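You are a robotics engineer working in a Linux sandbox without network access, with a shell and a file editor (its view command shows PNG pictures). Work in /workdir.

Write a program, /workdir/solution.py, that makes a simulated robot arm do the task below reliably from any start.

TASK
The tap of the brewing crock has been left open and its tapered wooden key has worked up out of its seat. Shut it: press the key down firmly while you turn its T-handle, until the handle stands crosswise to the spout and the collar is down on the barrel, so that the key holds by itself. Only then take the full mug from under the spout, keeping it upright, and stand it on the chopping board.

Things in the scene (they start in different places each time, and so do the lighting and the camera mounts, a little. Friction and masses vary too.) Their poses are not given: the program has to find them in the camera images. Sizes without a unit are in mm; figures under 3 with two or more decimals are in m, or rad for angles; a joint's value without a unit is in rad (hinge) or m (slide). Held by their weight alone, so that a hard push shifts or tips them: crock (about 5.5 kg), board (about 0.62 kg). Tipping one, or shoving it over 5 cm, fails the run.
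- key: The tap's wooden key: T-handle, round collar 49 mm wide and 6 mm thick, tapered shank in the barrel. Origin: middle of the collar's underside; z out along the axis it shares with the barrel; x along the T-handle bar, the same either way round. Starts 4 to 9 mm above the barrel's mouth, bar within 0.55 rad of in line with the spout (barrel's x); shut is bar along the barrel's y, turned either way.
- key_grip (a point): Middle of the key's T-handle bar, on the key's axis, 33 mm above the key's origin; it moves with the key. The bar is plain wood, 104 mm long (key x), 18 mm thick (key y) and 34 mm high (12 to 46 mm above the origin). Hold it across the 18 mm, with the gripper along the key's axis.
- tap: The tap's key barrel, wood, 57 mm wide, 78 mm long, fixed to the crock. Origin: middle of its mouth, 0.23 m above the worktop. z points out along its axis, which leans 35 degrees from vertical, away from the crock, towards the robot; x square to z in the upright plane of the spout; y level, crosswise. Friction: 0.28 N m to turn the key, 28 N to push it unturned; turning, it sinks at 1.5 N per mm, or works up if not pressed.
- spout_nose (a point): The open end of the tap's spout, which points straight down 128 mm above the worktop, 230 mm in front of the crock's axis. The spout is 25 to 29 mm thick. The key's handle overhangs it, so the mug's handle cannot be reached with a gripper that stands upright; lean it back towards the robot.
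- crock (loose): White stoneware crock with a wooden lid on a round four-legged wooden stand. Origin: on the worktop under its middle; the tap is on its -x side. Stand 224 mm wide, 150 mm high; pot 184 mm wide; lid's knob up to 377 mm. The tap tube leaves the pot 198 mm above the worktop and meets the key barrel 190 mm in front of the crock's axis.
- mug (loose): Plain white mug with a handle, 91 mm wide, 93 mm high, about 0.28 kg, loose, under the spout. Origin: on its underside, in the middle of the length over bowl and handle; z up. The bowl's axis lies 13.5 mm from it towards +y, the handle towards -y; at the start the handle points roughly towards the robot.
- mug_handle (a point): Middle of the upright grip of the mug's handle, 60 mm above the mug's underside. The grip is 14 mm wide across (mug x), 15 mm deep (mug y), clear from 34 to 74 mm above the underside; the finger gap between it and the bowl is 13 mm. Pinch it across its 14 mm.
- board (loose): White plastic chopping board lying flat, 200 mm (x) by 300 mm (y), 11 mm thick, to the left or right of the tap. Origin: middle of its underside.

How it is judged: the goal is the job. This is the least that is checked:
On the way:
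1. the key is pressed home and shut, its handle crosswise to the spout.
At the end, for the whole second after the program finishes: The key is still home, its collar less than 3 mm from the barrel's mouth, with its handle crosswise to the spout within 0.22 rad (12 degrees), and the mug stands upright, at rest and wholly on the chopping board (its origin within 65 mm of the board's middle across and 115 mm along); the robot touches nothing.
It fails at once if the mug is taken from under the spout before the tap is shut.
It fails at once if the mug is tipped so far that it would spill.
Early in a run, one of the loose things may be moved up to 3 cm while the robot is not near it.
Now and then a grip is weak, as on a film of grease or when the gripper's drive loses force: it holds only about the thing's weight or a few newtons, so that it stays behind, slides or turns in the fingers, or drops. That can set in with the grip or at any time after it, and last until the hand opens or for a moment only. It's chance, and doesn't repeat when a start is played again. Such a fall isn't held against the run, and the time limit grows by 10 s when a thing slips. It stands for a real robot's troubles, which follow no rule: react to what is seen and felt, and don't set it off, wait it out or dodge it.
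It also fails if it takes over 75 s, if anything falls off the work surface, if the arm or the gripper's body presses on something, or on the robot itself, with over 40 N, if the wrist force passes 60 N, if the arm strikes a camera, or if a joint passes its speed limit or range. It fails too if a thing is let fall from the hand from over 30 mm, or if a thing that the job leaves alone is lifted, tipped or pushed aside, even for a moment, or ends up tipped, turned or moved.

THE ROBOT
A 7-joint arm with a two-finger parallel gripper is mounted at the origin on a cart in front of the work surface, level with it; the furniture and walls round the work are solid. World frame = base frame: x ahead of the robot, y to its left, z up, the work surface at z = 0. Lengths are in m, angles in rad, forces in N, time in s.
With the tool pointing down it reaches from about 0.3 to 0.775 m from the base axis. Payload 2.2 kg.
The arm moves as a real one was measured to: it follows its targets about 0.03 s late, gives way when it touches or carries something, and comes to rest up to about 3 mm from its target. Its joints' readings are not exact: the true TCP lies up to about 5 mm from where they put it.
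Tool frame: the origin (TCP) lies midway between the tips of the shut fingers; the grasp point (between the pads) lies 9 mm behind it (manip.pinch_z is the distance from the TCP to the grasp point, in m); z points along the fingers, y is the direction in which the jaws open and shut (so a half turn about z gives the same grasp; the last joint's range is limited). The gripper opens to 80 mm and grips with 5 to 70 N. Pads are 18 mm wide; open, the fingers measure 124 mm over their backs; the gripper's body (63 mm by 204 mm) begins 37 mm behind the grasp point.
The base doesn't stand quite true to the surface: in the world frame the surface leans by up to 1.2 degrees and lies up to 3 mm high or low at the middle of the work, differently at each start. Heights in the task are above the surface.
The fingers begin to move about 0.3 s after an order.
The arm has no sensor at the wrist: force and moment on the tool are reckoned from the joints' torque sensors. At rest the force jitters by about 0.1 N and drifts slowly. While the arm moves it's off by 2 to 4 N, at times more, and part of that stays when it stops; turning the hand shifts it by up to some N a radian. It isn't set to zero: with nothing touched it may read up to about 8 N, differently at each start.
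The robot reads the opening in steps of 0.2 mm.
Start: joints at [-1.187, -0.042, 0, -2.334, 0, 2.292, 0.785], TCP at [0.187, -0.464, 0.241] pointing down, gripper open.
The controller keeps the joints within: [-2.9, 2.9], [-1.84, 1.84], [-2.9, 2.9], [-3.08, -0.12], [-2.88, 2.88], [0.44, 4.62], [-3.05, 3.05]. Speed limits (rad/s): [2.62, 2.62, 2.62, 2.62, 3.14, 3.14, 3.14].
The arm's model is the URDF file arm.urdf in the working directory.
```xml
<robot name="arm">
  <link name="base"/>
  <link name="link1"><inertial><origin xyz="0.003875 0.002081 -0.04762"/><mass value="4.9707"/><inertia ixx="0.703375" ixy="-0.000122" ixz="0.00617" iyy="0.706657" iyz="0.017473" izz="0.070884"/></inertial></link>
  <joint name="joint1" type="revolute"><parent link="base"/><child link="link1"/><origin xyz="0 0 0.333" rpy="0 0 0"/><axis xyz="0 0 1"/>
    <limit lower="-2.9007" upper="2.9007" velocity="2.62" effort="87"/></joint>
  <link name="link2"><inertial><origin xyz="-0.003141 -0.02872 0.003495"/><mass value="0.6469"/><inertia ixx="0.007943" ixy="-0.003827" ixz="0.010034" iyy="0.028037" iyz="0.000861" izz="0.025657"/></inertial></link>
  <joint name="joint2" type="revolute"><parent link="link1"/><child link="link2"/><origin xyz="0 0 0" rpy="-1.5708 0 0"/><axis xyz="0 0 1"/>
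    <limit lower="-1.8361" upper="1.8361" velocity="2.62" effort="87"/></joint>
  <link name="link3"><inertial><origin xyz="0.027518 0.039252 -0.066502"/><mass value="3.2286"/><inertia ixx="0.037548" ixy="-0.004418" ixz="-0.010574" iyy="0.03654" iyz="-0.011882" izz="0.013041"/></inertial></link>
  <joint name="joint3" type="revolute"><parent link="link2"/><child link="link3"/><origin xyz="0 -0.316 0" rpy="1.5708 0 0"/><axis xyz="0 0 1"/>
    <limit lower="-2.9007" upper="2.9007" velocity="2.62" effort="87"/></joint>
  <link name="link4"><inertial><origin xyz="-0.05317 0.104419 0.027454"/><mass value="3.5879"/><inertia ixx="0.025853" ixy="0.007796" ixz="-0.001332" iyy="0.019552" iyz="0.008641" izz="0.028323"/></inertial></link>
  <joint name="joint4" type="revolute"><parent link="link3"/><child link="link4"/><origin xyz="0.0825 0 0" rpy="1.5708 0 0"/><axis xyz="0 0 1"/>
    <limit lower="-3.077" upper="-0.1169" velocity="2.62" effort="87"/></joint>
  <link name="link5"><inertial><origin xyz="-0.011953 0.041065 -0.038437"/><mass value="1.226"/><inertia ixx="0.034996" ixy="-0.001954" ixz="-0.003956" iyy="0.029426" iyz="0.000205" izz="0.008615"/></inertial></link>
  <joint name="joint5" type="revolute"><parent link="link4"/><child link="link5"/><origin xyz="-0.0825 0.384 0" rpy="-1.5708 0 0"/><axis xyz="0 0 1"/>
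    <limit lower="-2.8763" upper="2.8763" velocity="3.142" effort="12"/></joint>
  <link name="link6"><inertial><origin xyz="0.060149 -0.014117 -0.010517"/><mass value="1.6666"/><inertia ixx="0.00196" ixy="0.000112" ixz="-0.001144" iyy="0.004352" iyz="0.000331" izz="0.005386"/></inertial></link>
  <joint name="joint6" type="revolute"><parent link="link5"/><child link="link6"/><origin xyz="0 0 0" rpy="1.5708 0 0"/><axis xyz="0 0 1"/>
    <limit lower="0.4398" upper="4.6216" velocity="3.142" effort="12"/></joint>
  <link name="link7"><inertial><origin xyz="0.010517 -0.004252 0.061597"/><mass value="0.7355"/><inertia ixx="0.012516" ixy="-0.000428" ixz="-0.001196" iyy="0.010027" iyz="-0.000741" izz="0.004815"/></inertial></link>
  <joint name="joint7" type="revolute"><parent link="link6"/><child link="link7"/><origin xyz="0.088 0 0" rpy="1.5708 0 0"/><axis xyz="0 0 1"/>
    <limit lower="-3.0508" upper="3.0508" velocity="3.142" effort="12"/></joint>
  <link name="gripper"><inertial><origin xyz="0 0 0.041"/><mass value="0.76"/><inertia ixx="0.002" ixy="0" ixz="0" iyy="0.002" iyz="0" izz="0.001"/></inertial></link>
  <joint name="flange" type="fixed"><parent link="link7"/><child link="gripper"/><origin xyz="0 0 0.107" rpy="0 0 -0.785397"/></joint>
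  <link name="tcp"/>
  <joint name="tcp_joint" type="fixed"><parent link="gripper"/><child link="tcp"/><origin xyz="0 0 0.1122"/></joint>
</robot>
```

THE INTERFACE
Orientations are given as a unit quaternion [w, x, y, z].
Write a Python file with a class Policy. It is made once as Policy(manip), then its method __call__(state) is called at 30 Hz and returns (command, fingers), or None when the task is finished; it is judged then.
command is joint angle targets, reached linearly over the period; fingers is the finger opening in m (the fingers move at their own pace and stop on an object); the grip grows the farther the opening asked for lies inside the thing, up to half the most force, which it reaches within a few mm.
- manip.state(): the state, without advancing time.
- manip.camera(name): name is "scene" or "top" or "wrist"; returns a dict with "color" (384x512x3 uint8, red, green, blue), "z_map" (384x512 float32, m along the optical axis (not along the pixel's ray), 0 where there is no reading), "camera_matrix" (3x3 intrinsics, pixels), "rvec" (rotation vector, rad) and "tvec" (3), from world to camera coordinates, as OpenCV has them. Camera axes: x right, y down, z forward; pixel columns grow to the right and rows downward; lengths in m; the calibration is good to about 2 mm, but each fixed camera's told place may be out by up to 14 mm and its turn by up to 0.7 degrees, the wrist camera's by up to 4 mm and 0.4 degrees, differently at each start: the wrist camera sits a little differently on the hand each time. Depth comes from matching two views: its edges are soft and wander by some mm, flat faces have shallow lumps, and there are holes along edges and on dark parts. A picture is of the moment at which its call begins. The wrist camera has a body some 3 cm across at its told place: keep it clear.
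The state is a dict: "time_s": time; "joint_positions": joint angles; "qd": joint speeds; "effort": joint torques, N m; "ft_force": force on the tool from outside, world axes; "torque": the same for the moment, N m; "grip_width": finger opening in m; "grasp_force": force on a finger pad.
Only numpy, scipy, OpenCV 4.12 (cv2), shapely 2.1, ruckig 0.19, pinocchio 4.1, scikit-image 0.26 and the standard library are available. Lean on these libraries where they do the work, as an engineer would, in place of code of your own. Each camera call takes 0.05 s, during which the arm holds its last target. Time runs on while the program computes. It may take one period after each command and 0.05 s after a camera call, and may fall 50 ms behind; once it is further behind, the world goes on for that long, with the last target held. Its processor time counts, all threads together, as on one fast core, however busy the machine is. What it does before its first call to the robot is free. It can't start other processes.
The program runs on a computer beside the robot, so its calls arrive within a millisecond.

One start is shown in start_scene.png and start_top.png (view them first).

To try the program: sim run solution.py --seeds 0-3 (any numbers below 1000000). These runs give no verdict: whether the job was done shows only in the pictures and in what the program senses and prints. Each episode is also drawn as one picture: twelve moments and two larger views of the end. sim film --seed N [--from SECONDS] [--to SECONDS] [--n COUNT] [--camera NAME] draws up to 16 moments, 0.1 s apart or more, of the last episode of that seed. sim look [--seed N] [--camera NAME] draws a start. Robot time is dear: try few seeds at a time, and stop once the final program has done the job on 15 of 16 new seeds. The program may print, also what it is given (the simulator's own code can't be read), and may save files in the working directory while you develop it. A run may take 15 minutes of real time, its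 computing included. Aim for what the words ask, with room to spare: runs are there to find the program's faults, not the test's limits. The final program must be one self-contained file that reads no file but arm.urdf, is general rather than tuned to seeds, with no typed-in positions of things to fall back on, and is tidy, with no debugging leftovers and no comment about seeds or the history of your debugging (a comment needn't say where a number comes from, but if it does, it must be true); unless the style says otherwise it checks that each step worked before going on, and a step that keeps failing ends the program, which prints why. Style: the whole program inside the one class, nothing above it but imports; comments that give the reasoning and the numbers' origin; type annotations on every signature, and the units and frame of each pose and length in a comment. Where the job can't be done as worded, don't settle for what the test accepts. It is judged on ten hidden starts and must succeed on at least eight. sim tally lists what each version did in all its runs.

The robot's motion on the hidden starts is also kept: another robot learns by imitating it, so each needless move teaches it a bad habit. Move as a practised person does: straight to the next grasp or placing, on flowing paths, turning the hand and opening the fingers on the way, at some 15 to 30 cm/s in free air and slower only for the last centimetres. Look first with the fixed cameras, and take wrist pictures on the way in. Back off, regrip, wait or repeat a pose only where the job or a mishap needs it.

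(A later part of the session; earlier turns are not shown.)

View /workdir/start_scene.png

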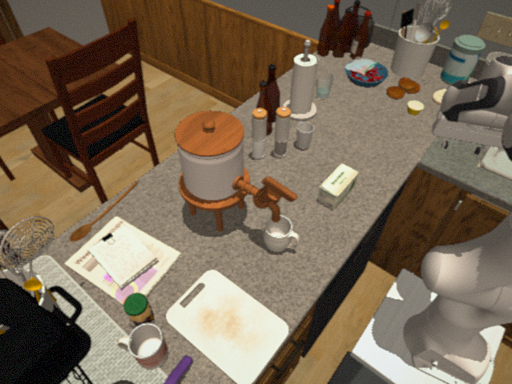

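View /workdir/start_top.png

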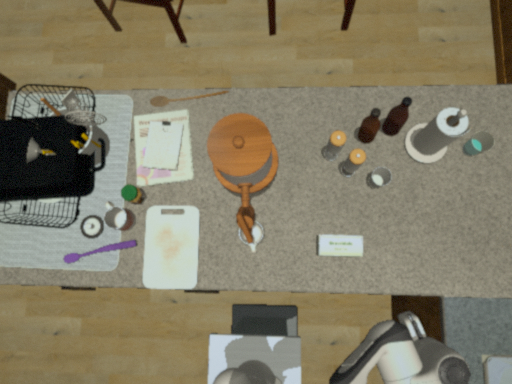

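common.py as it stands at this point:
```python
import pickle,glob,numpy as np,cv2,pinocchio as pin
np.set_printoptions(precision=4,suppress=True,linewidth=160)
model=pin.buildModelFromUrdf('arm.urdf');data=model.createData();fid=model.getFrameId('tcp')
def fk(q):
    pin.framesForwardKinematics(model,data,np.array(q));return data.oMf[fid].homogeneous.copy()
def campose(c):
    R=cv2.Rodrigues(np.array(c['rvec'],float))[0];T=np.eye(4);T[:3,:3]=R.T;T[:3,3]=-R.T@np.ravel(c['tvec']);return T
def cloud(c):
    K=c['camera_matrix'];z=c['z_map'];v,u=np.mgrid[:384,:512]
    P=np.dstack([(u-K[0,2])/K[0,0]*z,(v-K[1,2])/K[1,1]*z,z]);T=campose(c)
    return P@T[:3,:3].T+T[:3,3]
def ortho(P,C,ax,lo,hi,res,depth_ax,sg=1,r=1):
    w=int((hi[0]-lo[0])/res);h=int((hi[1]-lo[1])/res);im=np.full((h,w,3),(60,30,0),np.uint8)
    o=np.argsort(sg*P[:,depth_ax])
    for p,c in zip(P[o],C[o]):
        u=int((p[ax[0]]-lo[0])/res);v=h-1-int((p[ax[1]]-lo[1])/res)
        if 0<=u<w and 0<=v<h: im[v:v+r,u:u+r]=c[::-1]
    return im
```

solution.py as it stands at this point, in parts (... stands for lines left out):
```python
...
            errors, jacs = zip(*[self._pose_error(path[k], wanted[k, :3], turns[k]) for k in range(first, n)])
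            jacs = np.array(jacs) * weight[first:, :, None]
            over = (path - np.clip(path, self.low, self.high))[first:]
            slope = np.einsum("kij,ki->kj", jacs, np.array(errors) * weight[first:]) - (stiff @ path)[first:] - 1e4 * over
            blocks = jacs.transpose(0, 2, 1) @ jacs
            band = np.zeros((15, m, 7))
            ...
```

```bash
cd /workdir; cat > solution.py <<'E'
from collections.abc import Callable, Generator, Sequence
from typing import Any

import cv2
import numpy as np
import pinocchio as pin
from scipy.interpolate import BSpline
from scipy.linalg import solveh_banded
from scipy.optimize import least_squares
from scipy.spatial import cKDTree
from scipy.spatial.transform import Rotation


class Policy:
    """Shut the crock's tap, then stand the mug on the chopping board.

    Units are m, rad, N and s. A pose is a 4x4 matrix in the world (base) frame unless its comment
    names another. The frames in use:
      surface  on the worktop by the base axis, z along the worktop's normal
      crock    on the worktop under the pot, z up, the tap on its -x side
      tap      middle of the barrel's mouth, z out along the key's axis, y level
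      key      middle of the collar's underside, z as the tap's, x along the bar
      mug      on the underside, on the bowl's axis, z up, the handle on its -x side
      board    middle of the underside, x across, y along
      tool     the TCP, z along the fingers, y along the jaws' travel, the camera on its +x side

    The job is a generator: each yield hands one period's command to the robot.
    """

    # A route is a list of (tool pose, care): the control points of a smooth curve. Care runs from
    # 0 (free air, the joints may cut the curve short) to 1 (keep to it exactly).
    Route = list[tuple[np.ndarray, float]]

    TICK = 1 / 30  # s, the control period
    SHUTTER = 0.05  # s for which a camera call holds the target
    KNOT = 0.1  # s between the control points of a joint path
    FINGER_DELAY = 0.3  # s from an order to the fingers' moving
    TRIES = 4  # of each step, before the program gives up

    # Sizes from the task's description, m.
    POT_RADIUS = 0.092
    TAP_LEAN = np.radians(35)  # rad from the vertical
    MOUTH_HEIGHT = 0.23  # above the worktop
    MOUTH_REACH = 0.19 + (0.23 - 0.198) * np.tan(TAP_LEAN)  # before the crock's axis
    SPOUT_REACH = 0.23  # before the crock's axis
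    BAR_TOP, BAR_GRIP, BAR_THICK = 0.046, 0.033, 0.018  # key frame: two heights, and across y
    HANDLE_REACH, HANDLE_HEIGHT, HANDLE_THICK = 0.064, 0.06, 0.014  # mug frame: along -x, z, y
    MUG_HEIGHT = 0.093
    BOARD_HALF = np.array([0.1, 0.15])  # board frame x, y
    BOARD_THICK = 0.011

    # The mug's wall and the outside of its handle, as (radius, height) in mm in the mug frame,
    # measured from wrist depth pictures.
    WALL = [(0, 7.5), (22, 7.5), (29, 9), (33, 13), (36.4, 20), (39.4, 30), (41.6, 40),
            (42.7, 50), (42.6, 60), (41.9, 70), (41, 80), (40, 92)]
    HANDLE = [(44, 86.3), (54, 88), (60, 86.5), (65, 81.5), (68, 74), (70, 64), (70.5, 55)]

    PRESS = 30.0  # N: twice the 13.5 N that sinks a turning key by 9 mm, half the wrist's limit
    MUG_LEAN = np.radians(40)  # rad, the hand leant back so that its camera clears the spout
    LIFT = 0.022  # m: 11 mm over the board, and the rim still 13 mm under the spout
    OPENING = 0.044  # m between the fingers on the way in: 13 mm of room either side of the bar

    # Joint angles, rad, that pick the arm's configuration: elbow up, wrist untwisted. Joint 6 is
    # singular at pi, so the mug is carried with it well beyond that.
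    KEY_POSTURE = np.array([0, -0.15, 0, -2.6, 0, 3.0, 0.785])
    MUG_POSTURE = np.array([0, 0.55, 0, -2.75, 0, 4.1, 0.785])
    DOWN = np.diag([1.0, -1.0, -1.0, 1.0])  # turns a z-up frame into a tool frame pointing down

    def __init__(self, manip: Any) -> None:
        cv2.setNumThreads(1)
        self.manip = manip
        self.model = pin.buildModelFromUrdf("arm.urdf")
        self.data = self.model.createData()
        self.tcp = self.model.getFrameId("tcp")
        self.low = self.model.lowerPositionLimit + 0.07  # rad, with room for overshoot
        self.high = self.model.upperPositionLimit - 0.07

        # The mug's outline every 0.5 mm, with its normals: (radius, height), m, mug frame.
        points, normals = [], []
        for line in (np.array(self.WALL) / 1000, np.array(self.HANDLE) / 1000):
            for a, b in zip(line, line[1:]):
                length = np.linalg.norm(b - a)
                points += list(np.linspace(a, b, int(length / 0.0005)))
                normals += [(b - a)[::-1] * [1, -1] / length] * (len(points) - len(normals))
        self.outline, self.outline_normals = cKDTree(points), np.array(normals)

        self.state: dict[str, Any] = {}
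        self.command = np.zeros(7)  # joint targets, rad
        self.fingers = self.OPENING  # m
        self.eye_shift = np.zeros(3)  # m, tool frame: what the wrist camera's told place is out by
        # World poses, each set from pictures before it is used.
        self.surface, self.crock, self.board, self.mug = (np.eye(4) for _ in range(4))
        self.key = np.eye(4)
        self.gap = self.bar_angle = 0.0  # m from mouth to collar; rad of the bar about the tap's z
        self.grip = np.eye(4)  # the tool's pose in the mug frame while the mug is held
        self.script = self._job()

    def __call__(self, state: dict[str, Any]) -> tuple[np.ndarray, float] | None:
        self.state = state
        try:
            next(self.script)
        except StopIteration:
            return None
        except RuntimeError as why:
            print(f"Stopped: {why}.")
            return None
        return self.command.copy(), self.fingers

    # ---------------------------------------------------------------- the job

    def _job(self) -> Generator[None, None, None]:
        self.command = np.array(self.state["joint_positions"])
        self._survey()
        for attempt in range(self.TRIES):
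            turned = ((yield from self._reach_key(again=attempt > 0))
                      and (yield from self._pinch(self.BAR_THICK))
                      and (yield from self._press_and_turn()))
            yield from self._let_go()
            if turned and (yield from self._leave_key_for_mug()):
                break
            if not turned:
                yield from self._back_off(0.06)
            if self._see_key() and self._is_shut():
                yield from self._leave_key_for_mug(checked=True)
                break
            print("The tap is not shut yet: taking the key again.")
        else:
            raise RuntimeError("the tap could not be pressed home and shut")

        for attempt in range(self.TRIES):
            if (attempt == 0 and self.fingers == 0) or (yield from self._reach_mug()):
                yield from self._fetch_mug()
            yield from self._let_go()
            yield from self._back_off(0.05)
            if not self._see_mug():
                raise RuntimeError("the mug is no longer in sight")
            if self._is_served():
                print("The tap is shut and the mug stands on the board.")
                return
            if self._tilt(self.mug) > 0.35:
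                raise RuntimeError("the mug has fallen over")
            print("The mug is not on the board yet: taking it again.")
        raise RuntimeError("the mug could not be carried to the board")

    def _is_shut(self) -> bool:
        """Whether the key was last seen well inside the 3 mm and 0.22 rad that count as shut."""
        return self.gap < 0.002 and abs(self.bar_angle) > np.pi / 2 - 0.12

    def _is_served(self) -> bool:
        """Whether the mug was last seen upright, at the board's height and well inside it."""
        place = (np.linalg.inv(self.board) @ self._shift(self.mug, x=-0.0135))[:2, 3]  # board frame
        height = (np.linalg.inv(self.surface) @ self.mug)[2, 3]  # m above the worktop
        return bool(np.all(np.abs(place) < [0.035, 0.08]) and self._tilt(self.mug) < 0.07
                    and abs(height - self.BOARD_THICK) < 0.006)

    # ---------------------------------------------------------------- the key

    def _tap(self) -> np.ndarray:
        """World pose of the tap."""
        return self.crock @ self._frame([-self.MOUTH_REACH, 0, self.MOUTH_HEIGHT], 0, self.TAP_LEAN)

    def _key_grasp(self) -> np.ndarray:
        """World pose of the tool with the middle of the bar between its pads."""
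        return self._shift(self.key, z=self.BAR_GRIP - self.manip.pinch_z) @ self.DOWN

    def _reach_key(self, again: bool) -> Generator[None, None, bool]:
        """Go to the key in one sweep that ends along its axis, aiming by wrist pictures."""
        start = self._fk(self.command)
        sightings = []

        def route() -> Policy.Route:
            grasp = self._key_grasp()
            if again:
                return [(start, 0.5), (self._shift(grasp, z=-0.05), 0.8), (grasp, 1)]
            # The crest is 15 cm out along the axis, where the camera takes in both pot and key.
            crest = self._shift(grasp, z=-0.15)
            side = crest.copy()
            side[:2, 3] += 0.4 * (start[:2, 3] - crest[:2, 3])
            return [(start, 0), (side, 0), (crest, 0.2), (self._shift(grasp, z=-0.07), 0.9), (grasp, 1)]

        def look() -> bool:
            sightings.append(self._see_key())
            return len(sightings) < 2 or any(sightings)  # never go in blind

        looks = [] if again else [(0.55, look), (0.78, look)]
        return (yield from self._travel(route, self.KEY_POSTURE, 0.3, looks, grasp=True))

    def _press_and_turn(self) -> Generator[None, None, bool]:
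        """Turn the key crosswise under a steady push; False if the grip gave way.

        Joint 7 does the turning, since the hand is on the key's axis. The other joints serve the
        force: PRESS along the axis and none across it, so that the crock is not shoved sideways.
        """
        zero = np.array(self.state["ft_force"])  # N, world: the reading with nothing pressed
        width = self.state["grip_width"]
        tap = self._tap()
        axis = tap[:3, 2]
        start = self._fk(self.state["joint_positions"])
        goals = self._turn_goals(self._roll(start))  # rad about the tap's z
        roll, speed, rested = self._roll(start), 0.0, 0
        trim = 0.0  # rad by which the hand has been found to trail its roll

        for tick in range(int(8 / self.TICK)):
            joints = np.array(self.state["joint_positions"])
            hand = self._fk(joints)
            force = self.state["ft_force"] - zero
            push = force @ axis
            across = force - push * axis
            sunk = (start[:3, 3] - hand[:3, 3]) @ axis  # m

            # Going deeper than the gap allows means that the pads slide down the bar; jaws prised
            # apart, or a slack pinch, that the key is left behind.
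            if (sunk > max(self.gap, 0) + 0.006 or self.state["grip_width"] > width + 0.003
                    or self.state["grasp_force"] < 12 or np.linalg.norm(force) > 48):
                print("The grip on the key gave way.")
                return False

            # The key works up if it is turned unpressed, so the turn waits for the push.
            left = goals[0] - roll
            wanted = np.sign(left) * min(1.2, np.sqrt(2 * 3.0 * abs(left))) * (push > 0.6 * self.PRESS)
            speed += np.clip(wanted - speed, -5 * self.TICK, 5 * self.TICK)  # rad/s
            turn = np.clip(speed * self.TICK, -abs(left), abs(left))
            roll += turn
            if abs(left) < 1e-3 and len(goals) > 1:
                goals.pop(0)
                speed = 0.0
            rested = rested + 1 if abs(goals[0] - roll) < 1e-3 else 0
            if rested > 4 and push > 0.8 * self.PRESS:
                return True

            # m per N and period; sideways forces within the sensor's 2 N of error are let be.
            advance = np.clip(1.0e-4 * (self.PRESS - push), -0.0015, min(0.0015, 0.0004 * (tick + 1)))
            give = 0.5e-4 * across * max(0, 1 - 2 / max(np.linalg.norm(across), 1e-6))
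            straighten = 0.1 * np.cross(hand[:3, 2], -axis)
            self._nudge(np.r_[give - advance * axis, straighten])
            self.command[6] = np.clip(self.command[6] - turn, self.low[6], self.high[6])
            yield
        print("The key would not turn.")
        return False

    def _roll(self, hand: np.ndarray) -> float:
        """Angle, rad, of the x axis of a world tool pose about the tap's z."""
        x = self._tap()[:3, :3].T @ hand[:3, 0]
        return float(np.arctan2(x[1], x[0]))

    def _turn_goals(self, roll: float) -> list[float]:
        """Hand rolls to turn through from this one, rad about the tap's z; the last is crosswise."""
        def allowed(goal: float) -> bool:
            return self.low[6] + 0.1 < self.command[6] - (goal - roll) < self.high[6] - 0.1

        ends = sorted((np.pi / 2, -np.pi / 2), key=np.subtract(roll, [0]).__rsub__ and None or None) if False else [np.copysign(np.pi / 2, roll), -np.copysign(np.pi / 2, roll)]
        end = ends[0] if allowed(ends[0]) else ends[1]
        # A key sinks only while it turns: one left high but nearly crosswise is worked to and fro.
        if abs(end - roll) < 0.7 and self.gap > 0.002:
            return [end - np.copysign(0.7, end), end]
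        return [end]

    def _leave_key_for_mug(self, checked: bool = False) -> Generator[None, None, bool]:
        """Draw off the key and swing down to the mug's handle. A picture from the top of the swing
        checks the tap; if it is not shut, the hand stops there and the answer is False."""
        start = self._fk(self.command)
        shut, sightings = [checked], []

        def route() -> Policy.Route:
            grasp = self._mug_grasp()
            # Clear of the bar along the key's axis, then down 30 cm or more before the crock's
            # axis: the camera leads the TCP by 3 cm, and the shut key reaches out to 25 cm.
            reach = max(0.31, -(np.linalg.inv(self.crock) @ grasp)[0, 3] + 0.01)
            out = self._shift(self._key_grasp(), z=-0.06)
            out[:3, :3] = start[:3, :3]
            crest = self.crock @ self._frame([-reach, 0, 0.29], 0, np.radians(30)) @ self.DOWN
            above = grasp.copy()
            above[:3, 3] += self.mug[:3, :3] @ [-0.025, 0, 0.075]
            return [(start, 1), (out, 0.6), (crest, 0.1), (above, 0.5), (self._above(grasp), 0.9), (grasp, 1)]

        def check_tap() -> bool:
            shut[0] = (self._see_key() and self._is_shut()) or checked
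            return shut[0]

        def look() -> bool:
            sightings.append(self._see_mug())
            return len(sightings) < 2 or any(sightings)

        looks = [(0.3, check_tap), (0.52, look), (0.7, look)]
        yield from self._travel(route, self.MUG_POSTURE, 0.26, looks, grasp=True)
        return shut[0]

    # ---------------------------------------------------------------- the mug

    def _mug_grasp(self) -> np.ndarray:
        """World pose of the tool, leant back, with the handle's grip between its pads."""
        pinch = self._frame([-self.HANDLE_REACH, 0, self.HANDLE_HEIGHT], 0, self.MUG_LEAN)
        return self._shift(self.mug @ pinch @ self.DOWN, z=self.manip.pinch_z)

    def _above(self, grasp: np.ndarray) -> np.ndarray:
        """World pose of the tool from which it comes down astride the handle to this grasp."""
        pose = grasp.copy()
        pose[:3, 3] += self.mug[:3, :3] @ [-0.015, 0, 0.03]
        return pose

    def _reach_mug(self) -> Generator[None, None, bool]:
        """Go back to the handle from close by."""
        start = self._fk(self.command)

        def route() -> Policy.Route:
            return [(start, 0.6), (self._above(self._mug_grasp()), 0.9), (self._mug_grasp(), 1)]

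        return (yield from self._travel(route, self.command, 0.2, grasp=True))

    def _fetch_mug(self) -> Generator[None, None, None]:
        """Grip the mug and carry it to the board; if it slips, stand it down where it is safe."""
        self._see_board(near=self.board)  # it may have been moved; the fingers are closing anyway
        if not (yield from self._pinch(self.HANDLE_THICK)) or not self._see_mug(held=False):
            return
        self.grip = np.linalg.inv(self.mug) @ self._fk(self.state["joint_positions"])
        width = self.state["grip_width"]
        first_grip = self.grip

        # The mug swings round with the arm's base, and half of any slant to it is taken out.
        on_top = np.linalg.inv(self.surface)
        here, there = on_top @ self.mug, on_top @ self.board  # surface frame
        slant = self._yaw(here) - np.arctan2(here[1, 3], here[0, 3])
        yaw = np.arctan2(there[1, 3], there[0, 3]) + slant / 2
        # The mug's origin, which is to be in the board's middle, is 13.5 mm towards the handle.
        end = self._shift(self._frame([*there[:2, 3], self.BOARD_THICK], yaw), x=0.0135)

        def route() -> Policy.Route:
            # Low all the way, so that a mug that slips meets the worktop before it can spill.
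            stops = [(0, here[2, 3] + self.LIFT * 0.8, 0), (0.08, self.LIFT, 0), (0.5, self.LIFT, 1),
                     (0.92, self.LIFT, 1), (1, self.LIFT, 1), (1, self.BOARD_THICK + 0.001, 1)]
            poses = [self._fk(start)]
            for share, height, _ in stops:
                xy = here[:2, 3] + share * (end[:2, 3] - here[:2, 3])
                mug = self._frame([*xy, height], self._yaw(here) + share * (yaw - self._yaw(here)))
                poses.append(self.surface @ mug @ self.grip)
            return [(pose, 1) for pose in poses]

        def look() -> bool:
            # Past 5 degrees or 6 mm, the mug's foot would no longer clear the board's edge.
            if not self._see_mug(held=True):
                return False
            moved = first_grip @ np.linalg.inv(self.grip)
            return np.arccos(min(1, moved[2, 2])) < 0.09 and np.linalg.norm(moved[:3, 3]) < 0.008

        def holding() -> bool:
            return self.state["grasp_force"] > 12 and abs(self.state["grip_width"] - width) < 0.003

        start = self.command.copy()
        looks = [(at, look) for at in (0.25, 0.39, 0.48, 0.58, 0.75)]
        if not (yield from self._travel(route, self.command, 0.2, looks, holding=holding)):
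            print("The mug slipped: standing it down.")
            if not (yield from self._stand_down()):
                return
        yield from self._touch_down()

    def _stand_down(self) -> Generator[None, None, bool]:
        """Bring a slipped mug upright onto whatever is under it, wholly on or off the board.
        False if it is out of the hand already."""
        if not self._see_mug(held=True) or self.state["grip_width"] < self.HANDLE_THICK / 2:
            return False
        start = self._fk(self.command)
        place = (np.linalg.inv(self.board) @ self.mug)[:2, 3]  # board frame
        # 6 cm from the board's edge: the foot's radius, and what the top camera may be out by.
        on_board = bool(np.all(np.abs(place) < self.BOARD_HALF))
        if on_board:
            place = np.clip(place, -0.02, 0.02)
        elif np.all(np.abs(place) < self.BOARD_HALF + 0.06):
            k = np.argmax(np.abs(place) - self.BOARD_HALF)
            place[k] = np.copysign(self.BOARD_HALF[k] + 0.06, place[k])
        on_top = np.linalg.inv(self.surface)
        xy = (on_top @ self._shift(self.board, *place))[:2, 3]
        mug = self._frame([*xy, self.BOARD_THICK * on_board + 0.001], self._yaw(on_top @ self.mug))
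        end = self.surface @ mug @ self.grip
        over = end.copy()
        over[2, 3] = max(start[2, 3], end[2, 3])

        def route() -> Policy.Route:
            return [(start, 1), (over, 1), (end, 1)]

        return (yield from self._travel(route, self.command, 0.12))

    def _touch_down(self) -> Generator[None, None, None]:
        """Lower the mug its last millimetres, until the support takes its 2.7 N of weight."""
        for _ in range(14):
            if (self.state["ft_force"] - self.carrying)[2] > 3.5:
                break
            self._nudge(np.r_[-0.0005 * self.surface[:3, 2], 0, 0, 0])
            yield

    # ---------------------------------------------------------------- the hand

    def _pinch(self, thickness: float) -> Generator[None, None, bool]:
        """Wait for the closing fingers; True if they grip something this thick (m) firmly."""
        aim = self.command.copy()
        for _ in range(int(1.2 / self.TICK)):
            if self.state["grasp_force"] > 25:
                break
            if self.state["grasp_force"] < 1:  # meanwhile take out the arm's resting error
                self.command += 0.15 * (aim - self.state["joint_positions"])
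            yield
        good = self.state["grasp_force"] > 25 and abs(self.state["grip_width"] - thickness) < 0.005
        if not good:
            print("The grip did not take.")
        return good

    def _let_go(self) -> Generator[None, None, None]:
        """Open the hand. The fingers' delay is used to ease off whatever the arm is pressing with,
        so that it does not spring forward on being freed."""
        if self.fingers > 0:
            return
        self.fingers = self.OPENING
        tense, slack = self.command.copy(), np.array(self.state["joint_positions"])
        width = self.state["grip_width"]
        for tick in range(1, int(2 / self.TICK)):
            share = min(1, tick * self.TICK / self.FINGER_DELAY)
            self.command = tense + (slack - tense) * share**2 * (3 - 2 * share)
            if share == 1 and self.state["grip_width"] > min(width + 0.008, self.OPENING - 0.002):
                return
            yield
        raise RuntimeError("the fingers do not open")

    def _back_off(self, distance: float) -> Generator[None, None, None]:
        """Draw the hand back along its fingers by this far, m."""
        start = self._fk(self.command)

        def route() -> Policy.Route:
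            return [(start, 1), (self._shift(start, z=-distance), 0.7)]

        yield from self._travel(route, self.command, 0.2, gentle=False)

    # ---------------------------------------------------------------- seeing

    def _survey(self) -> None:
        """Find the crock, key and board from above, and set the wrist camera right."""
        self._calibrate_eye()
        picture = self.manip.camera("top")
        points = self._cloud(picture, 1)
        points = points[np.hypot(points[:, 0], points[:, 1]) < 1.0]  # what the arm could reach
        self._see_surface(points[points[:, 0] > 0.3][::5], 0.004)
        points = self._into(self.surface, points)

        # The lid is the only broad thing between the key's top and the knob, 0.33 to 0.38 m up,
        # that has the tap beside it: the densest disc of the pot's size at that height.
        high = points[(np.abs(points[:, 2] - 0.352) < 0.015) & (points[:, 0] > 0.4), :2]
        if len(high) < 500:
            raise RuntimeError("the crock is not in sight")
        crowd = cKDTree(high).query_ball_point(high[::20], self.POT_RADIUS, return_length=True)
        middle = high[::20][np.argmax(crowd)]
        for _ in range(3):
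            middle = high[np.linalg.norm(high - middle, axis=1) < self.POT_RADIUS + 0.02].mean(axis=0)

        # The tap is what stands out from the pot towards the robot at the height of tube and key.
        out = middle - points[(points[:, 2] > 0.2) & (points[:, 2] < 0.31), :2]
        span = np.linalg.norm(out, axis=1)
        out = out[(span > 0.13) & (span < 0.29) & (out @ middle > 0.7 * span * np.linalg.norm(middle))]
        if len(out) < 50:
            raise RuntimeError("the tap is not in sight")
        self.crock = self.surface @ self._frame([*middle, 0], np.median(np.arctan2(out[:, 1], out[:, 0])))

        # Good enough to set off by; the wrist camera measures both before they are touched.
        self.key = self._shift(self._tap(), z=0.0065)
        self.mug = self._shift(self.crock, x=-self.SPOUT_REACH)
        self._find_bar(self._into(np.linalg.inv(self.surface), points), 0.03)
        if not self._see_board(picture=picture):
            raise RuntimeError("the chopping board is not in sight")

    def _calibrate_eye(self) -> None:
        """Measure the wrist camera's misplacement on the open finger pads, which it has in view."""
        hand = self._fk(self.state["joint_positions"])
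        points = self._into(hand, self._cloud(self.manip.camera("wrist"), 1, clean=False))
        points = points[(np.abs(points[:, 0]) < 0.02) & (np.abs(points[:, 2] + 0.017) < 0.012)]
        pads = []  # tool frame: each pad's side towards the camera, its face, its rear edge
        for side in (1, -1):
            finger = points[points[:, 1] * side > 0.03]
            if len(finger) < 500:
                return
            face = np.percentile(finger[:, 1] * side, 3)
            pad = finger[np.abs(finger[:, 1] * side - face - 0.004) < 0.002]
            pads.append([np.percentile(pad[:, 0], 80), face * side, np.percentile(pad[:, 2], 10)])
        # The pads are about 17 mm square and centred on the grasp point.
        true = [0.008, 0, -2 * self.manip.pinch_z]
        self.eye_shift = np.clip(true - np.mean(pads, axis=0), -0.005, 0.005)

    def _cloud(self, picture: dict[str, Any], stride: int, clean: bool = True) -> np.ndarray:
        """World points, m, of a picture; if clean, without the smeared pixels along depth edges."""
        depth, lens = picture["z_map"], picture["camera_matrix"]
        good = depth > 0
        if clean:
            kernel = np.ones((3, 3), np.uint8)
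            good &= cv2.dilate(depth, kernel) - cv2.erode(depth, kernel) < 0.03 * depth
        rows, cols = np.multiply(np.nonzero(good[::stride, ::stride]), stride)
        z = depth[rows, cols]
        local = np.c_[(cols - lens[0, 2]) / lens[0, 0] * z, (rows - lens[1, 2]) / lens[1, 1] * z, z]
        return (local - np.ravel(picture["tvec"])) @ cv2.Rodrigues(np.array(picture["rvec"], float))[0]

    def _wrist_cloud(self) -> tuple[np.ndarray, np.ndarray]:
        """World points, m, seen by the wrist camera, less the fingers; and the tool's world pose."""
        hand = self._fk(self.manip.state()["joint_positions"])
        points = self._cloud(self.manip.camera("wrist"), 2) + hand[:3, :3] @ self.eye_shift
        local = self._into(hand, points)
        return points[(local[:, 2] > 0.008) | (np.abs(local[:, 0]) > 0.014)], hand

    def _see_surface(self, points: np.ndarray, noise: float) -> None:
        """Fit the worktop's plane to world points whose scatter is about noise, m."""
        height = self._into(self.surface, points)[:, 2]
        points, height = points[np.abs(height) < 0.04], height[np.abs(height) < 0.04]
        if len(points) < 300:
            return
        basis = np.c_[points[:, :2], np.ones(len(points))]
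        misfit = height - np.median(height)
        for width in (4, 2, 1.5, 1, 1, 1):
            keep = np.abs(misfit) < width * noise
            plane = np.linalg.lstsq(basis[keep], points[keep, 2], rcond=None)[0]
            misfit = points[:, 2] - basis @ plane
        self.surface = np.eye(4)
        self.surface[:3, :3] = pin.exp3(np.array([plane[1], -plane[0], 0]))
        self.surface[2, 3] = plane[2]

    def _see_worktop(self, points: np.ndarray) -> None:
        """Refit the worktop to world points from the wrist camera, leaving out the board. The arm's
        own errors differ from pose to pose, so heights are taken within each picture."""
        points = points[::6]
        off_board = np.any(np.abs(self._into(self.board, points)[:, :2]) > self.BOARD_HALF + 0.04, axis=1)
        self._see_surface(points[off_board], 0.002)

    def _see_board(self, picture: dict[str, Any] | None = None, near: np.ndarray | None = None) -> bool:
        """Find the board in the top picture, anywhere or within 6 cm of the world pose near."""
        picture = picture or self.manip.camera("top")
        points = self._cloud(picture, 3)
        kept, self.surface = self.surface, np.eye(4)
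        self._see_surface(points[(points[:, 0] > 0.3) & (np.hypot(points[:, 0], points[:, 1]) < 1)], 0.004)
        surface, self.surface = self.surface, kept  # the worktop as this camera has it

        # A map of 5 mm cells at the height of the board's top: the worktop within reach.
        cell = 0.005
        grid = np.stack(np.meshgrid(np.arange(0.1, 0.9, cell), np.arange(-0.7, 0.7, cell),
                                    self.BOARD_THICK, indexing="ij"), axis=-1)[:, :, 0]
        turn = cv2.Rodrigues(np.array(picture["rvec"], float))[0]
        seen = ((grid @ surface[:3, :3].T + surface[:3, 3]) @ turn.T + np.ravel(picture["tvec"]))
        pixels = (seen @ picture["camera_matrix"].T / seen[..., 2:])[..., :2].astype(np.float32)
        depth = cv2.remap(cv2.medianBlur(picture["z_map"], 5), pixels, None, cv2.INTER_NEAREST)
        grey = cv2.remap(picture["color"].min(axis=2), pixels, None, cv2.INTER_LINEAR)
        above = seen[..., 2] - depth  # m over the board's top, near enough for a camera overhead

        # Each cell votes by height and by whiteness; those hidden by something tall abstain.
        level = np.abs(above) < 0.006
        white = grey > 1.25 * np.median(grey[np.abs(above + self.BOARD_THICK) < 0.004])
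        votes = ((level * 1.0 + white - 1) * (above < 0.1)).astype(np.float32)
        if near is None:
            angles, allowed = np.radians(np.arange(0, 180, 6)), True
        else:
            angles = self._yaw(near) + np.radians(np.arange(-12, 13, 4))
            allowed = np.linalg.norm(grid[..., :2] - near[:2, 3], axis=-1) < 0.06
        x, y = np.mgrid[-42:43, -42:43] * cell
        best = 0.0
        for angle in angles:
            outside = np.maximum(np.abs(x * np.cos(angle) + y * np.sin(angle)) - self.BOARD_HALF[0],
                                 np.abs(y * np.cos(angle) - x * np.sin(angle)) - self.BOARD_HALF[1])
            inside, border = outside < 0, (outside >= 0) & (outside < 0.02)
            stencil = (inside * 1.0 - border) / inside.sum()  # the board, in a border of non-board
            score = cv2.filter2D(votes, -1, stencil, borderType=cv2.BORDER_CONSTANT) * allowed
            if score.max() > max(best, 0.6):
                best = score.max()
                self.board = surface @ self._frame([*grid.reshape(-1, 3)[score.argmax(), :2], 0], angle)
        return best > 0

    def _see_key(self) -> bool:
        """Measure the crock and the key in a wrist picture, and the mug if it shows."""
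        points, _ = self._wrist_cloud()
        self._see_worktop(points)

        # The pot's wall, above the stand and either side of the tube, gives the crock's axis.
        local = self._into(self.crock, points)
        wall = points[(np.hypot(local[:, 0], local[:, 1]) < self.POT_RADIUS + 0.06) & (local[:, 2] > 0.17)
                      & (local[:, 2] < 0.31) & ((np.abs(local[:, 1]) > 0.035) | (local[:, 2] > 0.235))]
        crock = np.linalg.inv(self.surface) @ self.crock  # surface frame
        if len(wall) < 100:
            return False
        middle, share = self._fit_circle(self._into(self.surface, wall)[:, :2], crock[:2, 3], self.POT_RADIUS)
        if share < 0.5:
            return False
        before, self.crock = self.crock, self.surface @ self._frame([*middle, 0], self._yaw(crock))

        # The bar's middle is on the key's axis, so it gives the crock's heading in turn.
        for _ in range(2):
            if not self._find_bar(points, 0.014):
                self.crock = before
                return False
            out = middle - self._into(self.surface, self.key[:3, 3])[:2]
            self.crock = self.surface @ self._frame([*middle, 0], np.arctan2(out[1], out[0]))
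        self._find_bar(points, 0.014)
        self._find_mug(points, self.mug, rough=True)
        return True

    def _find_bar(self, points: np.ndarray, slack: float) -> bool:
        """Set the key's pose from the bar's top face among world points; its length must come out
        within slack, m, of the true 104 mm."""
        tap = self._tap()
        local = self._into(tap, points)
        local = local[(np.hypot(local[:, 0], local[:, 1]) < 0.085) & (np.abs(local[:, 2] - 0.05) < 0.035)]
        if len(local) < 30:
            return False
        local = local[local[:, 2] > np.percentile(local[:, 2], 90) - 0.01]
        along = np.linalg.eigh(np.cov(local[:, :2].T))[1][:, 1]
        angle = float(np.arctan(along[1] / along[0]))
        turn = self._frame([0, 0, 0], angle)
        local = self._into(turn, local)
        low, high = np.percentile(local[:, :2], [0.5, 99.5], axis=0)
        if abs(high[0] - low[0] - 0.1) > slack or high[1] - low[1] > self.BAR_THICK + slack:
            return False
        middle = (low + high) / 2
        crown = local[np.all(np.abs(local[:, :2] - middle) < [0.03, 0.004], axis=1), 2]
        if len(crown) < 5:
            return False
        self.gap, self.bar_angle = float(np.median(crown)) - self.BAR_TOP, angle
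        self.key = self._shift(tap @ turn, *middle, self.gap)
        return True

    def _see_mug(self, held: bool = False) -> bool:
        """Measure the mug in a wrist picture; if it is held, its place in the hand as well."""
        points, hand = self._wrist_cloud()
        if held:
            guess = hand @ np.linalg.inv(self.grip)
            found = self._find_mug(points, guess, rough=False) or self._find_mug(points, guess, rough=True)
            self.grip = np.linalg.inv(self.mug) @ hand if found else self.grip
            return found
        self._see_worktop(points)
        return self._find_mug(points, self.mug, rough=True)

    def _find_mug(self, points: np.ndarray, guess: np.ndarray, rough: bool) -> bool:
        """Fit the mug's outline to world points, from a world pose that, if rough, may be some cm out."""
        on_top = np.linalg.inv(self.surface)
        pose = on_top @ guess  # surface frame, like the points below
        points = self._into(self.surface, points)
        # Higher than the board, lower than the spout, and short of the crock's legs.
        points = points[(np.linalg.norm(points[:, :2] - pose[:2, 3], axis=1) < 0.11)
                        & (points[:, 2] > 0.02) & (points[:, 2] < 0.122)]
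        if len(points) < 200:
            return False
        if rough:
            top = np.percentile(points[:, 2], 99)
            rim = points[points[:, 2] > top - 0.02, :2]
            middle, _ = self._fit_circle(rim, rim.mean(axis=0), 0.041)
            pose = self._frame([*middle, top + 0.001 - self.MUG_HEIGHT], self._yaw(pose))

        # Point-to-surface ICP; the cut-off narrows as it closes in.
        sample = points[::len(points) // 700 + 1]
        for cut in np.geomspace(0.012, 0.002, 14):
            local = self._into(pose, sample)
            radius = np.hypot(local[:, 0], local[:, 1])
            flat = np.c_[radius, local[:, 2]]
            distance, nearest = self.outline.query(flat)
            normal = self.outline_normals[nearest]
            misfit = np.sum((flat - self.outline.data[nearest]) * normal, axis=1)
            normal = np.c_[normal[:, :1] * local[:, :2] / radius[:, None], normal[:, 1]]
            weight = 1 / (1 + (distance / cut)**2)
            slope = np.c_[normal, np.cross(local, normal)[:, :2]] * weight[:, None]
            step = np.linalg.solve(slope.T @ slope + np.diag([1, 1, 1, 1e-3, 1e-3]), slope.T @ (misfit * weight))
            pose = pose @ pin.exp6(np.r_[step, 0]).homogeneous
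        if np.mean(distance < 0.003) < 0.7:
            return False

        local = self._into(pose, points)
        radius = np.hypot(local[:, 0], local[:, 1])
        handle = local[(radius > 0.05) & (radius < 0.075) & (local[:, 2] > 0.05) & (local[:, 2] < 0.092)]
        if len(handle) < 15:
            return False
        bearings = np.arctan2(-handle[:, 1], -handle[:, 0])
        self.mug = self.surface @ pose @ self._frame([0, 0, 0], np.median(bearings))
        return True

    @staticmethod
    def _fit_circle(points: np.ndarray, guess: np.ndarray, radius: float) -> tuple[np.ndarray, float]:
        """Middle of the circle of this radius through plane points (all m), and the share on it."""
        points = points[::len(points) // 400 + 1]

        def misfit(middle: np.ndarray) -> np.ndarray:
            return np.linalg.norm(points - middle, axis=1) - radius

        for loss, scale in (("soft_l1", 0.004), ("cauchy", 0.001)):
            guess = least_squares(misfit, guess, loss=loss, f_scale=scale, xtol=1e-4, max_nfev=15).x
        return guess, float(np.mean(np.abs(misfit(guess)) < 0.003))

    # ---------------------------------------------------------------- moving

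    def _travel(self, route: Callable[[], Route], posture: np.ndarray, speed: float,
                looks: Sequence[tuple[float, Callable[[], bool]]] = (), grasp: bool = False,
                gentle: bool = True, holding: Callable[[], bool] | None = None) -> Generator[None, None, bool]:
        """Follow a route at up to speed, m/s, without stopping; False if it had to be broken off.

        Each look is called at its share of the curve, and the rest of the path is then bent to the
        route as it now stands. A look or holding that answers False, or a bump, brakes the arm.
        With grasp, the fingers are told to shut so that they start as the hand arrives.
        """
        curve = self._curve(route())
        shares = self._pace(curve, speed, gentle)
        wanted = curve(shares)
        way = np.r_[0, np.cumsum(np.linalg.norm(np.diff(wanted[:, :3], axis=0), axis=1) + 1e-6)]
        path = self.command + np.outer(way / way[-1], self._ik(route()[-1][0], posture) - self.command)
        path = self._smooth(path, wanted, 1, 30)
        count = len(path)
        due = [(np.interp(share, shares, np.arange(count)) + 1, look) for share, look in looks]

        clock, rate, going = 0.0, 1.0, True  # in knots; the share of full pace
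        lead = self.SHUTTER / self.TICK / 2
        owed = 0.0
        usual = np.array(self.state["ft_force"])  # N, world: follows the reading's slow drift
        while clock < count + 1:
            force = self.state["ft_force"]
            if np.linalg.norm(force - usual) > 14:
                print("The hand ran into something.")
                self.fingers = self.fingers if holding or not grasp else self.OPENING
                return False
            usual += 0.03 * (force - usual)
            self.carrying = usual
            going = going and (holding is None or holding())

            # Ease the pace where a joint would pass 60% of its limit, and to nothing on a brake.
            ahead = np.abs(np.diff(path[max(0, min(int(clock) - 1, count - 2)):int(clock) + 3], axis=0))
            fastest = (ahead / self.KNOT / self.model.velocityLimit).max()
            rate += np.clip(going * min(1, 0.6 / max(fastest, 1e-6)) - rate, -0.17, 0.08)
            if rate <= 0:
                return False

            # A picture holds the target for a moment. Running half of that ahead before it, and
            # catching up the other half after, keeps the arm's speed nearly even.
            step = rate * self.TICK / self.KNOT
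            looking = going and bool(due) and clock + step >= due[0][0]
            clock += step * (1 + owed + lead * looking)
            owed = lead * looking
            self.command = self._along(path, clock)
            if grasp and going and not due and (count + 1 - clock) * self.KNOT < self.FINGER_DELAY + 0.1:
                self.fingers = 0.0
            yield

            if looking:
                going = due.pop(0)[1]()
                first = int(clock) + 2  # the first knot that has no bearing on the arm yet
                if going and first < count:
                    fresh = self._curve(route())(shares)
                    fresh[:, 3:7] *= np.sign(np.sum(fresh[:, 3:7] * wanted[:, 3:7], axis=1))[:, None]
                    blend = np.clip((np.arange(count) - first + 1) / min(5, count - first), 0, 1)
                    wanted = wanted + (blend**2 * (3 - 2 * blend))[:, None] * (fresh - wanted)
                    path = self._smooth(path, wanted, first, 10)
        return going

    @staticmethod
    def _curve(route: Route) -> BSpline:
        """The curve on [0, 1] that a route controls: world position (m), quaternion (xyzw), care."""
        rows: list[np.ndarray] = []
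        for pose, care in route:
            quat = Rotation.from_matrix(pose[:3, :3]).as_quat()
            rows.append(np.r_[pose[:3, 3], -quat if rows and quat @ rows[-1][3:7] < 0 else quat, care])
        degree = min(2, len(rows) - 1)
        knots = np.r_[[0] * degree, np.linspace(0, 1, len(rows) - degree + 1), [1] * degree]
        return BSpline(knots, np.array(rows), degree)

    def _pace(self, curve: BSpline, speed: float, gentle: bool) -> np.ndarray:
        """The curve's parameter at every KNOT of time, for a top speed in m/s."""
        shares = np.linspace(0, 1, 400)
        change = np.diff(curve(shares), axis=0)
        # A radian of turn counts as 15 cm of way; the quaternion changes by half the angle.
        step = np.hypot(np.linalg.norm(change[:, :3], axis=1), 0.3 * np.linalg.norm(change[:, 3:7], axis=1)) + 1e-7
        done = np.cumsum(step) - step / 2
        left = step.sum() - done
        pace = np.minimum(speed, np.sqrt(2 * np.minimum(0.6 * done, 0.45 * left)))  # at m/s^2
        if gentle:
            pace = np.minimum(pace, 0.025 + 2.5 * left)  # 5 cm/s at 1 cm from the end
        times = np.r_[0, np.cumsum(step / pace)]
        return np.interp(np.linspace(0, times[-1], max(4, int(times[-1] / self.KNOT) + 2)), times, shares)

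    def _smooth(self, path: np.ndarray, wanted: np.ndarray, first: int, rounds: int) -> np.ndarray:
        """Improve a joint path (rad, one row a knot) from knot first on, towards rows of the curve.

        The arm works next to its wrist singularity, where exact tracking would whirl joints 5 and
        7. So Gauss-Newton weighs the pose errors, by their care, against the joints' speeds and
        accelerations over the whole path.
        """
        count, free = len(path), len(path) - first
        at_rest = np.eye(count)[np.r_[0, :count, count - 1]]
        speed, acceleration = np.diff(at_rest, axis=0), np.diff(at_rest, 2, axis=0)
        stiffness = speed.T @ speed + 25 * acceleration.T @ acceleration
        # At care 0, 5 mm or 6 degrees cost as much as 0.5 rad/s; at care 1, 0.2 mm or 0.1 degree.
        care = wanted[first:, 7:]
        weight = np.repeat(np.hstack([10 * 30**care, 0.5 * 60**care]), 3, axis=1)
        turns = Rotation.from_quat(wanted[:, 3:7]).as_matrix()
        row, col = np.tril_indices(7)
        path = path.copy()
        for _ in range(rounds):
            errors, jacobians = zip(*[self._pose_error(path[k], wanted[k, :3], turns[k])
                                      for k in range(first, count)])
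            jacobians = np.array(jacobians) * weight[:, :, None]
            over = (path - np.clip(path, self.low, self.high))[first:]
            slope = (np.einsum("kij,ki->kj", jacobians, np.array(errors) * weight)
                     - (stiffness @ path)[first:] - 1e4 * over)
            band = np.zeros((15, free, 7))  # a knot is tied to two more on either side
            band[row - col, :, col] = (jacobians.transpose(0, 2, 1) @ jacobians)[:, row, col].T
            band[0] += np.diag(stiffness)[first:, None] + 0.3 + 1e4 * (over != 0)
            for lag in (1, 2):
                band[7 * lag, :max(0, free - lag)] = np.diag(stiffness, lag)[first:, None]
            step = solveh_banded(band.reshape(15, -1), slope.ravel(), lower=True).reshape(free, 7)
            path[first:] += step * min(1, 0.15 / max(np.abs(step).max(), 1e-9))
            if np.abs(step).max() < 1e-3:
                break
        return np.clip(path, self.low - 0.02, self.high + 0.02)

    @staticmethod
    def _along(path: np.ndarray, clock: float) -> np.ndarray:
        """Joint angles, rad, on the path's cubic B-spline, which rests at clock 0 and len + 1."""
        k, t = int(clock), clock % 1
        basis = np.array([(1 - t)**3, 3 * t**3 - 6 * t**2 + 4, -3 * t**3 + 3 * t**2 + 3 * t + 1, t**3])
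        return basis @ path[np.clip(np.arange(k - 2, k + 2), 0, len(path) - 1)] / 6

    def _nudge(self, twist: np.ndarray) -> None:
        """Shift the commanded tool pose by a small world twist (m, rad), damped at singularities."""
        jacobian = pin.computeFrameJacobian(self.model, self.data, np.array(self.state["joint_positions"]),
                                            self.tcp, pin.LOCAL_WORLD_ALIGNED)
        weight = np.array([1, 1, 1, 0.3, 0.3, 0.3])
        jacobian = jacobian * weight[:, None]
        step = np.linalg.solve(jacobian.T @ jacobian + 0.04**2 * np.eye(7), jacobian.T @ (twist * weight))
        self.command = np.clip(self.command + step, self.low - 0.03, self.high + 0.03)

    def _ik(self, pose: np.ndarray, posture: np.ndarray) -> np.ndarray:
        """Joint angles, rad, for a world tool pose, as near to posture as may be."""
        weight = np.array([200.0, 200, 200, 30, 30, 30])
        pull = np.array([1, 0.1, 1, 0.1, 1, 1, 0.1])  # mostly on the joints that have a choice
        joints = posture.copy()
        for _ in range(50):
            error, jacobian = self._pose_error(joints, pose[:3, 3], pose[:3, :3])
            jacobian = jacobian * weight[:, None]
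            step = np.linalg.solve(jacobian.T @ jacobian + np.diag(pull + 1),
                                   jacobian.T @ (error * weight) + pull * (posture - joints))
            joints = np.clip(joints + step * min(1, 0.15 / max(np.abs(step).max(), 1e-9)), self.low, self.high)
        return joints

    def _pose_error(self, joints: np.ndarray, xyz: np.ndarray, turn: np.ndarray) -> tuple[np.ndarray, np.ndarray]:
        """World twist (m, rad) from the tool to a world position and rotation, and the Jacobian."""
        jacobian = pin.computeFrameJacobian(self.model, self.data, joints, self.tcp, pin.LOCAL_WORLD_ALIGNED)
        now = pin.updateFramePlacement(self.model, self.data, self.tcp)
        return np.concatenate([xyz - now.translation, pin.log3(turn @ now.rotation.T)]), jacobian

    def _fk(self, joints: np.ndarray) -> np.ndarray:
        """World pose of the tool at these joint angles, rad."""
        pin.forwardKinematics(self.model, self.data, np.array(joints))
        return pin.updateFramePlacement(self.model, self.data, self.tcp).homogeneous

    # ---------------------------------------------------------------- frames

    @staticmethod
    def _frame(xyz: Sequence[float], yaw: float = 0.0, lean: float = 0.0) -> np.ndarray:
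        """Pose at xyz (m, parent frame), turned by yaw about z, its z then leant towards its -x."""
        pose = np.eye(4)
        pose[:3, :3] = pin.rpy.rpyToMatrix(0.0, -float(lean), float(yaw))
        pose[:3, 3] = xyz
        return pose

    @staticmethod
    def _shift(pose: np.ndarray, x: float = 0.0, y: float = 0.0, z: float = 0.0) -> np.ndarray:
        """The pose moved along its own axes, m."""
        moved = pose.copy()
        moved[:3, 3] += pose[:3, :3] @ [x, y, z]
        return moved

    @staticmethod
    def _into(pose: np.ndarray, points: np.ndarray) -> np.ndarray:
        """Points (m) of the pose's parent frame, in the pose's own frame."""
        return (points - pose[:3, 3]) @ pose[:3, :3]

    @staticmethod
    def _yaw(pose: np.ndarray) -> float:
        """Heading, rad, of the pose's x axis in its parent frame."""
        return float(np.arctan2(pose[1, 0], pose[0, 0]))

    def _tilt(self, pose: np.ndarray) -> float:
        """Angle, rad, between a world pose's z axis and the worktop's normal."""
        return float(np.arccos(min(1.0, pose[:3, 2] @ self.surface[:3, 2])))
E
python - <<'E'
s=open('/workdir/solution.py').read()
a=s.index("        ends = sorted(");b=s.index("        # A key sinks only")
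s=s[:a]+"        end = np.copysign(np.pi / 2, roll)  # the shorter way, if joint 7 has the room\n        end = end if allowed(end) else -end\n"+s[b:]
s=s.replace("        trim = 0.0  # rad by which the hand has been found to trail its roll\n","")
open('/workdir/solution.py','w').write(s)
E
cat > off1.py <<'E'
from common import *
import time
from solution import Policy
class M:
    pinch_z=.0088
    def camera(s,n): return s.p[n]
    def state(s): return s.st
def T(f,*a,**k):
    t=time.process_time();r=f(*a,**k);return r,round((time.process_time()-t)*1e3)
for f in sorted(glob.glob('data/g_*')+glob.glob('data/p_*')):
    d=pickle.load(open(f,'rb'));m=M();p=Policy(m);m.p=d.get('first',d);m.st=p.state=m.p['st']
    print(T(p._survey),p.eye_shift*1e3,'crock',p.crock[:2,3],round(p._yaw(p.crock),3),'bar',round(p.bar_angle,2),round(p.gap,4),'board',p.board[:2,3],round(p._yaw(p.board),2),T(p._see_board,near=p.board))
    for i,(c,st) in enumerate(d.get('pics',[])):
        m.p={'wrist':c};m.st=st
        r=T(p._see_key if i<4 else p._see_mug)
        print('   ',i,r,p.crock[:2,3],round(p._yaw(p.crock),3),'key',(np.linalg.inv(p._tap())@p.key)[:3,3]*1e3,p.key[:3,3],round(p.bar_angle,3),'mug',p.mug[:3,3],round(p._yaw(p.mug),3),round(p._tilt(p.mug),3))
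E
OMP_NUM_THREADS=1 python off1.py
```

```text
(None, 130) [1.7616 1.844  1.5687] crock [0.7337 0.0613] 0.202 bar -0.13 0.0016 board [0.4549 0.305 ] 1.57 (np.True_, 27)
(None, 106) [ 0.0987 -1.0789  2.3128] crock [ 0.7182 -0.0395] 0.035 bar 0.0 0.0 board [ 0.4599 -0.31  ] 1.57 (np.True_, 26)
(None, 102) [ 2.5145 -2.2061  1.8922] crock [ 0.7571 -0.0268] -0.225 bar 0.01 -0.0006 board [ 0.47  -0.305] 1.36 (np.True_, 26)
(None, 101) [ 3.6805 -0.9595 -0.0078] crock [ 0.7401 -0.017 ] -0.167 bar 0.19 0.0016 board [ 0.47 -0.29] 1.47 (np.True_, 26)
(None, 96) [-2.2539 -1.767  -1.0063] crock [0.7609 0.026 ] -0.093 bar -0.02 0.0015 board [ 0.455  -0.2899] 1.47 (np.True_, 26)
(None, 99) [ 0.3198 -0.8066 -2.9034] crock [0.7601 0.0018] -0.187 bar 0.33 0.001 board [0.4599 0.305 ] 1.57 (np.True_, 25)
(None, 101) [ 0.1537 -2.0181  3.6463] crock [ 0.744  -0.0206] -0.029 bar -0.27 -0.001 board [ 0.445 -0.295] 1.68 (np.True_, 26)
(None, 100) [0.4993 0.4701 1.5429] crock [0.7553 0.0397] -0.102 bar 0.32 0.003 board [0.4699 0.2949] 1.57 (np.True_, 26)
(None, 96) [ 0.0987 -1.0789  2.3128] crock [ 0.7176 -0.0414] 0.022 bar 0.0 0.0 board [ 0.4599 -0.31  ] 1.57 (np.True_, 25)
    0 (False, 4) [ 0.7176 -0.0414] 0.022 key [0.  0.  6.5] [ 0.4982 -0.0458  0.2315] 0.0 mug [ 0.4876 -0.0464 -0.004 ] 0.022 0.009
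    1 (True, 11) [ 0.7228 -0.0221] 0.05 key [ 1.734  -0.0822  8.6885] [ 0.5041 -0.0342  0.2322] 0.129 mug [ 0.4876 -0.0464 -0.004 ] 0.022 0.007
    2 (True, 9) [ 0.7233 -0.0216] 0.048 key [2.1111 0.0052 8.7595] [ 0.5047 -0.0333  0.2326] 0.124 mug [ 0.4876 -0.0464 -0.004 ] 0.022 0.007
    3 (True, 8) [ 0.7235 -0.0215] 0.047 key [2.6973 0.0022 8.728 ] [ 0.5054 -0.0331  0.2329] 0.129 mug [ 0.4876 -0.0464 -0.004 ] 0.022 0.007
    4 (True, 11) [ 0.7235 -0.0215] 0.047 key [2.6973 0.0022 8.728 ] [ 0.5054 -0.0331  0.2329] 0.129 mug [ 0.4858 -0.0417 -0.0055] -0.302 0.012
    5 (True, 11) [ 0.7235 -0.0215] 0.047 key [2.6973 0.0022 8.728 ] [ 0.5054 -0.0331  0.2329] 0.129 mug [ 0.4867 -0.0399 -0.0068] -0.295 0.017
    6 (True, 11) [ 0.7235 -0.0215] 0.047 key [2.6973 0.0022 8.728 ] [ 0.5054 -0.0331  0.2329] 0.129 mug [ 0.486  -0.0395 -0.0088] -0.287 0.01
(None, 94) [ 2.5145 -2.2061  1.8922] crock [ 0.7578 -0.027 ] -0.225 bar -0.0 -0.0004 board [ 0.47  -0.305] 1.36 (np.True_, 25)
    0 (False, 4) [ 0.7578 -0.027 ] -0.225 key [12.017   3.3641 -0.3953] [0.5621 0.0182 0.2514] -0.003 mug [0.5336 0.0243 0.015 ] -0.225 0.003
    1 (True, 9) [ 0.7565 -0.0176] -0.198 key [ 2.4148 -0.0768  9.0414] [0.5467 0.0217 0.2394] 0.028 mug [0.5336 0.0243 0.015 ] -0.225 0.004
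    2 (True, 9) [ 0.7569 -0.0176] -0.203 key [2.5146 0.0153 9.1648] [0.5472 0.0228 0.2398] 0.034 mug [0.5336 0.0243 0.015 ] -0.225 0.003
    3 (True, 10) [ 0.7572 -0.0178] -0.203 key [3.1054 0.001  9.2317] [0.5478 0.0224 0.2402] 0.029 mug [0.5336 0.0243 0.015 ] -0.225 0.003
    4 (True, 12) [ 0.7572 -0.0178] -0.203 key [3.1054 0.001  9.2317] [0.5478 0.0224 0.2402] 0.029 mug [0.5372 0.0388 0.001 ] 0.036 0.011
    5 (True, 12) [ 0.7572 -0.0178] -0.203 key [3.1054 0.001  9.2317] [0.5478 0.0224 0.2402] 0.029 mug [0.5387 0.0406 0.0013] 0.024 0.025
    6 (True, 12) [ 0.7572 -0.0178] -0.203 key [3.1054 0.001  9.2317] [0.5478 0.0224 0.2402] 0.029 mug [0.5385 0.0402 0.0007] 0.032 0.017
(None, 95) [1.7616 1.844  1.5687] crock [0.7352 0.0632] 0.21 bar -0.12 0.0017 board [0.4549 0.31  ] 1.57 (np.True_, 25)
    0 (False, 4) [0.7352 0.0632] 0.21 key [9.0574 0.2488 1.7009] [0.5384 0.018  0.2337] -0.117 mug [ 0.5102  0.0152 -0.0024] 0.21 0.012
    1 (True, 10) [0.747  0.0495] 0.213 key [ 1.6009 -0.0088  7.7278] [0.5418 0.0048 0.2381] -0.091 mug [ 0.5102  0.0152 -0.0024] 0.21 0.014
    2 (True, 14) [0.748  0.0499] 0.207 key [1.6791 0.0198 8.0523] [0.5423 0.0065 0.2385] -0.087 mug [ 0.5234 -0.0002  0.0039] 0.112 0.06
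    3 (True, 9) [0.7482 0.0504] 0.207 key [ 1.7926 -0.0009  7.9298] [0.5426 0.0067 0.2383] -0.089 mug [ 0.5234 -0.0002  0.0039] 0.112 0.06
    4 (True, 11) [0.7482 0.0504] 0.207 key [ 1.7926 -0.0009  7.9298] [0.5426 0.0067 0.2383] -0.089 mug [ 0.5181 -0.0017 -0.0004] 0.108 0.01
    5 (True, 12) [0.7482 0.0504] 0.207 key [ 1.7926 -0.0009  7.9298] [0.5426 0.0067 0.2383] -0.089 mug [ 0.5199 -0.0018 -0.0008] 0.109 0.005
    6 (True, 12) [0.7482 0.0504] 0.207 key [ 1.7926 -0.0009  7.9298] [0.5426 0.0067 0.2383] -0.089 mug [ 0.5203 -0.0009 -0.0015] 0.108 0.008
(None, 94) [ 3.6805 -0.9595 -0.0078] crock [ 0.7392 -0.0168] -0.158 bar 0.14 -0.0009 board [ 0.47 -0.29] 1.47 (np.True_, 25)
    0 (False, 7) [ 0.7392 -0.0168] -0.158 key [14.3788  4.7856 -0.9469] [0.5411 0.0151 0.2478] 0.139 mug [0.5121 0.0195 0.0102] -0.158 0.012
    1 (True, 9) [ 0.7346 -0.0197] -0.173 key [2.0204 0.0444 9.9344] [0.522  0.0154 0.2352] 0.158 mug [0.5121 0.0195 0.0102] -0.158 0.012
    2 (True, 8) [ 0.7347 -0.0191] -0.177 key [ 2.8877  0.0106 10.0447] [0.5228 0.0166 0.2362] 0.158 mug [0.5121 0.0195 0.0102] -0.158 0.012
    3 (True, 8) [ 0.7348 -0.0186] -0.176 key [ 3.0512 -0.0024 10.0078] [0.523  0.0167 0.2364] 0.16 mug [0.5121 0.0195 0.0102] -0.158 0.011
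    4 (True, 11) [ 0.7348 -0.0186] -0.176 key [ 3.0512 -0.0024 10.0078] [0.523  0.0167 0.2364] 0.16 mug [ 0.5083  0.0197 -0.0021] -0.617 0.029
    5 (True, 11) [ 0.7348 -0.0186] -0.176 key [ 3.0512 -0.0024 10.0078] [0.523  0.0167 0.2364] 0.16 mug [ 0.5086  0.022  -0.0025] -0.621 0.025
    6 (True, 12) [ 0.7348 -0.0186] -0.176 key [ 3.0512 -0.0024 10.0078] [0.523  0.0167 0.2364] 0.16 mug [ 0.5087  0.0225 -0.0027] -0.614 0.022
```

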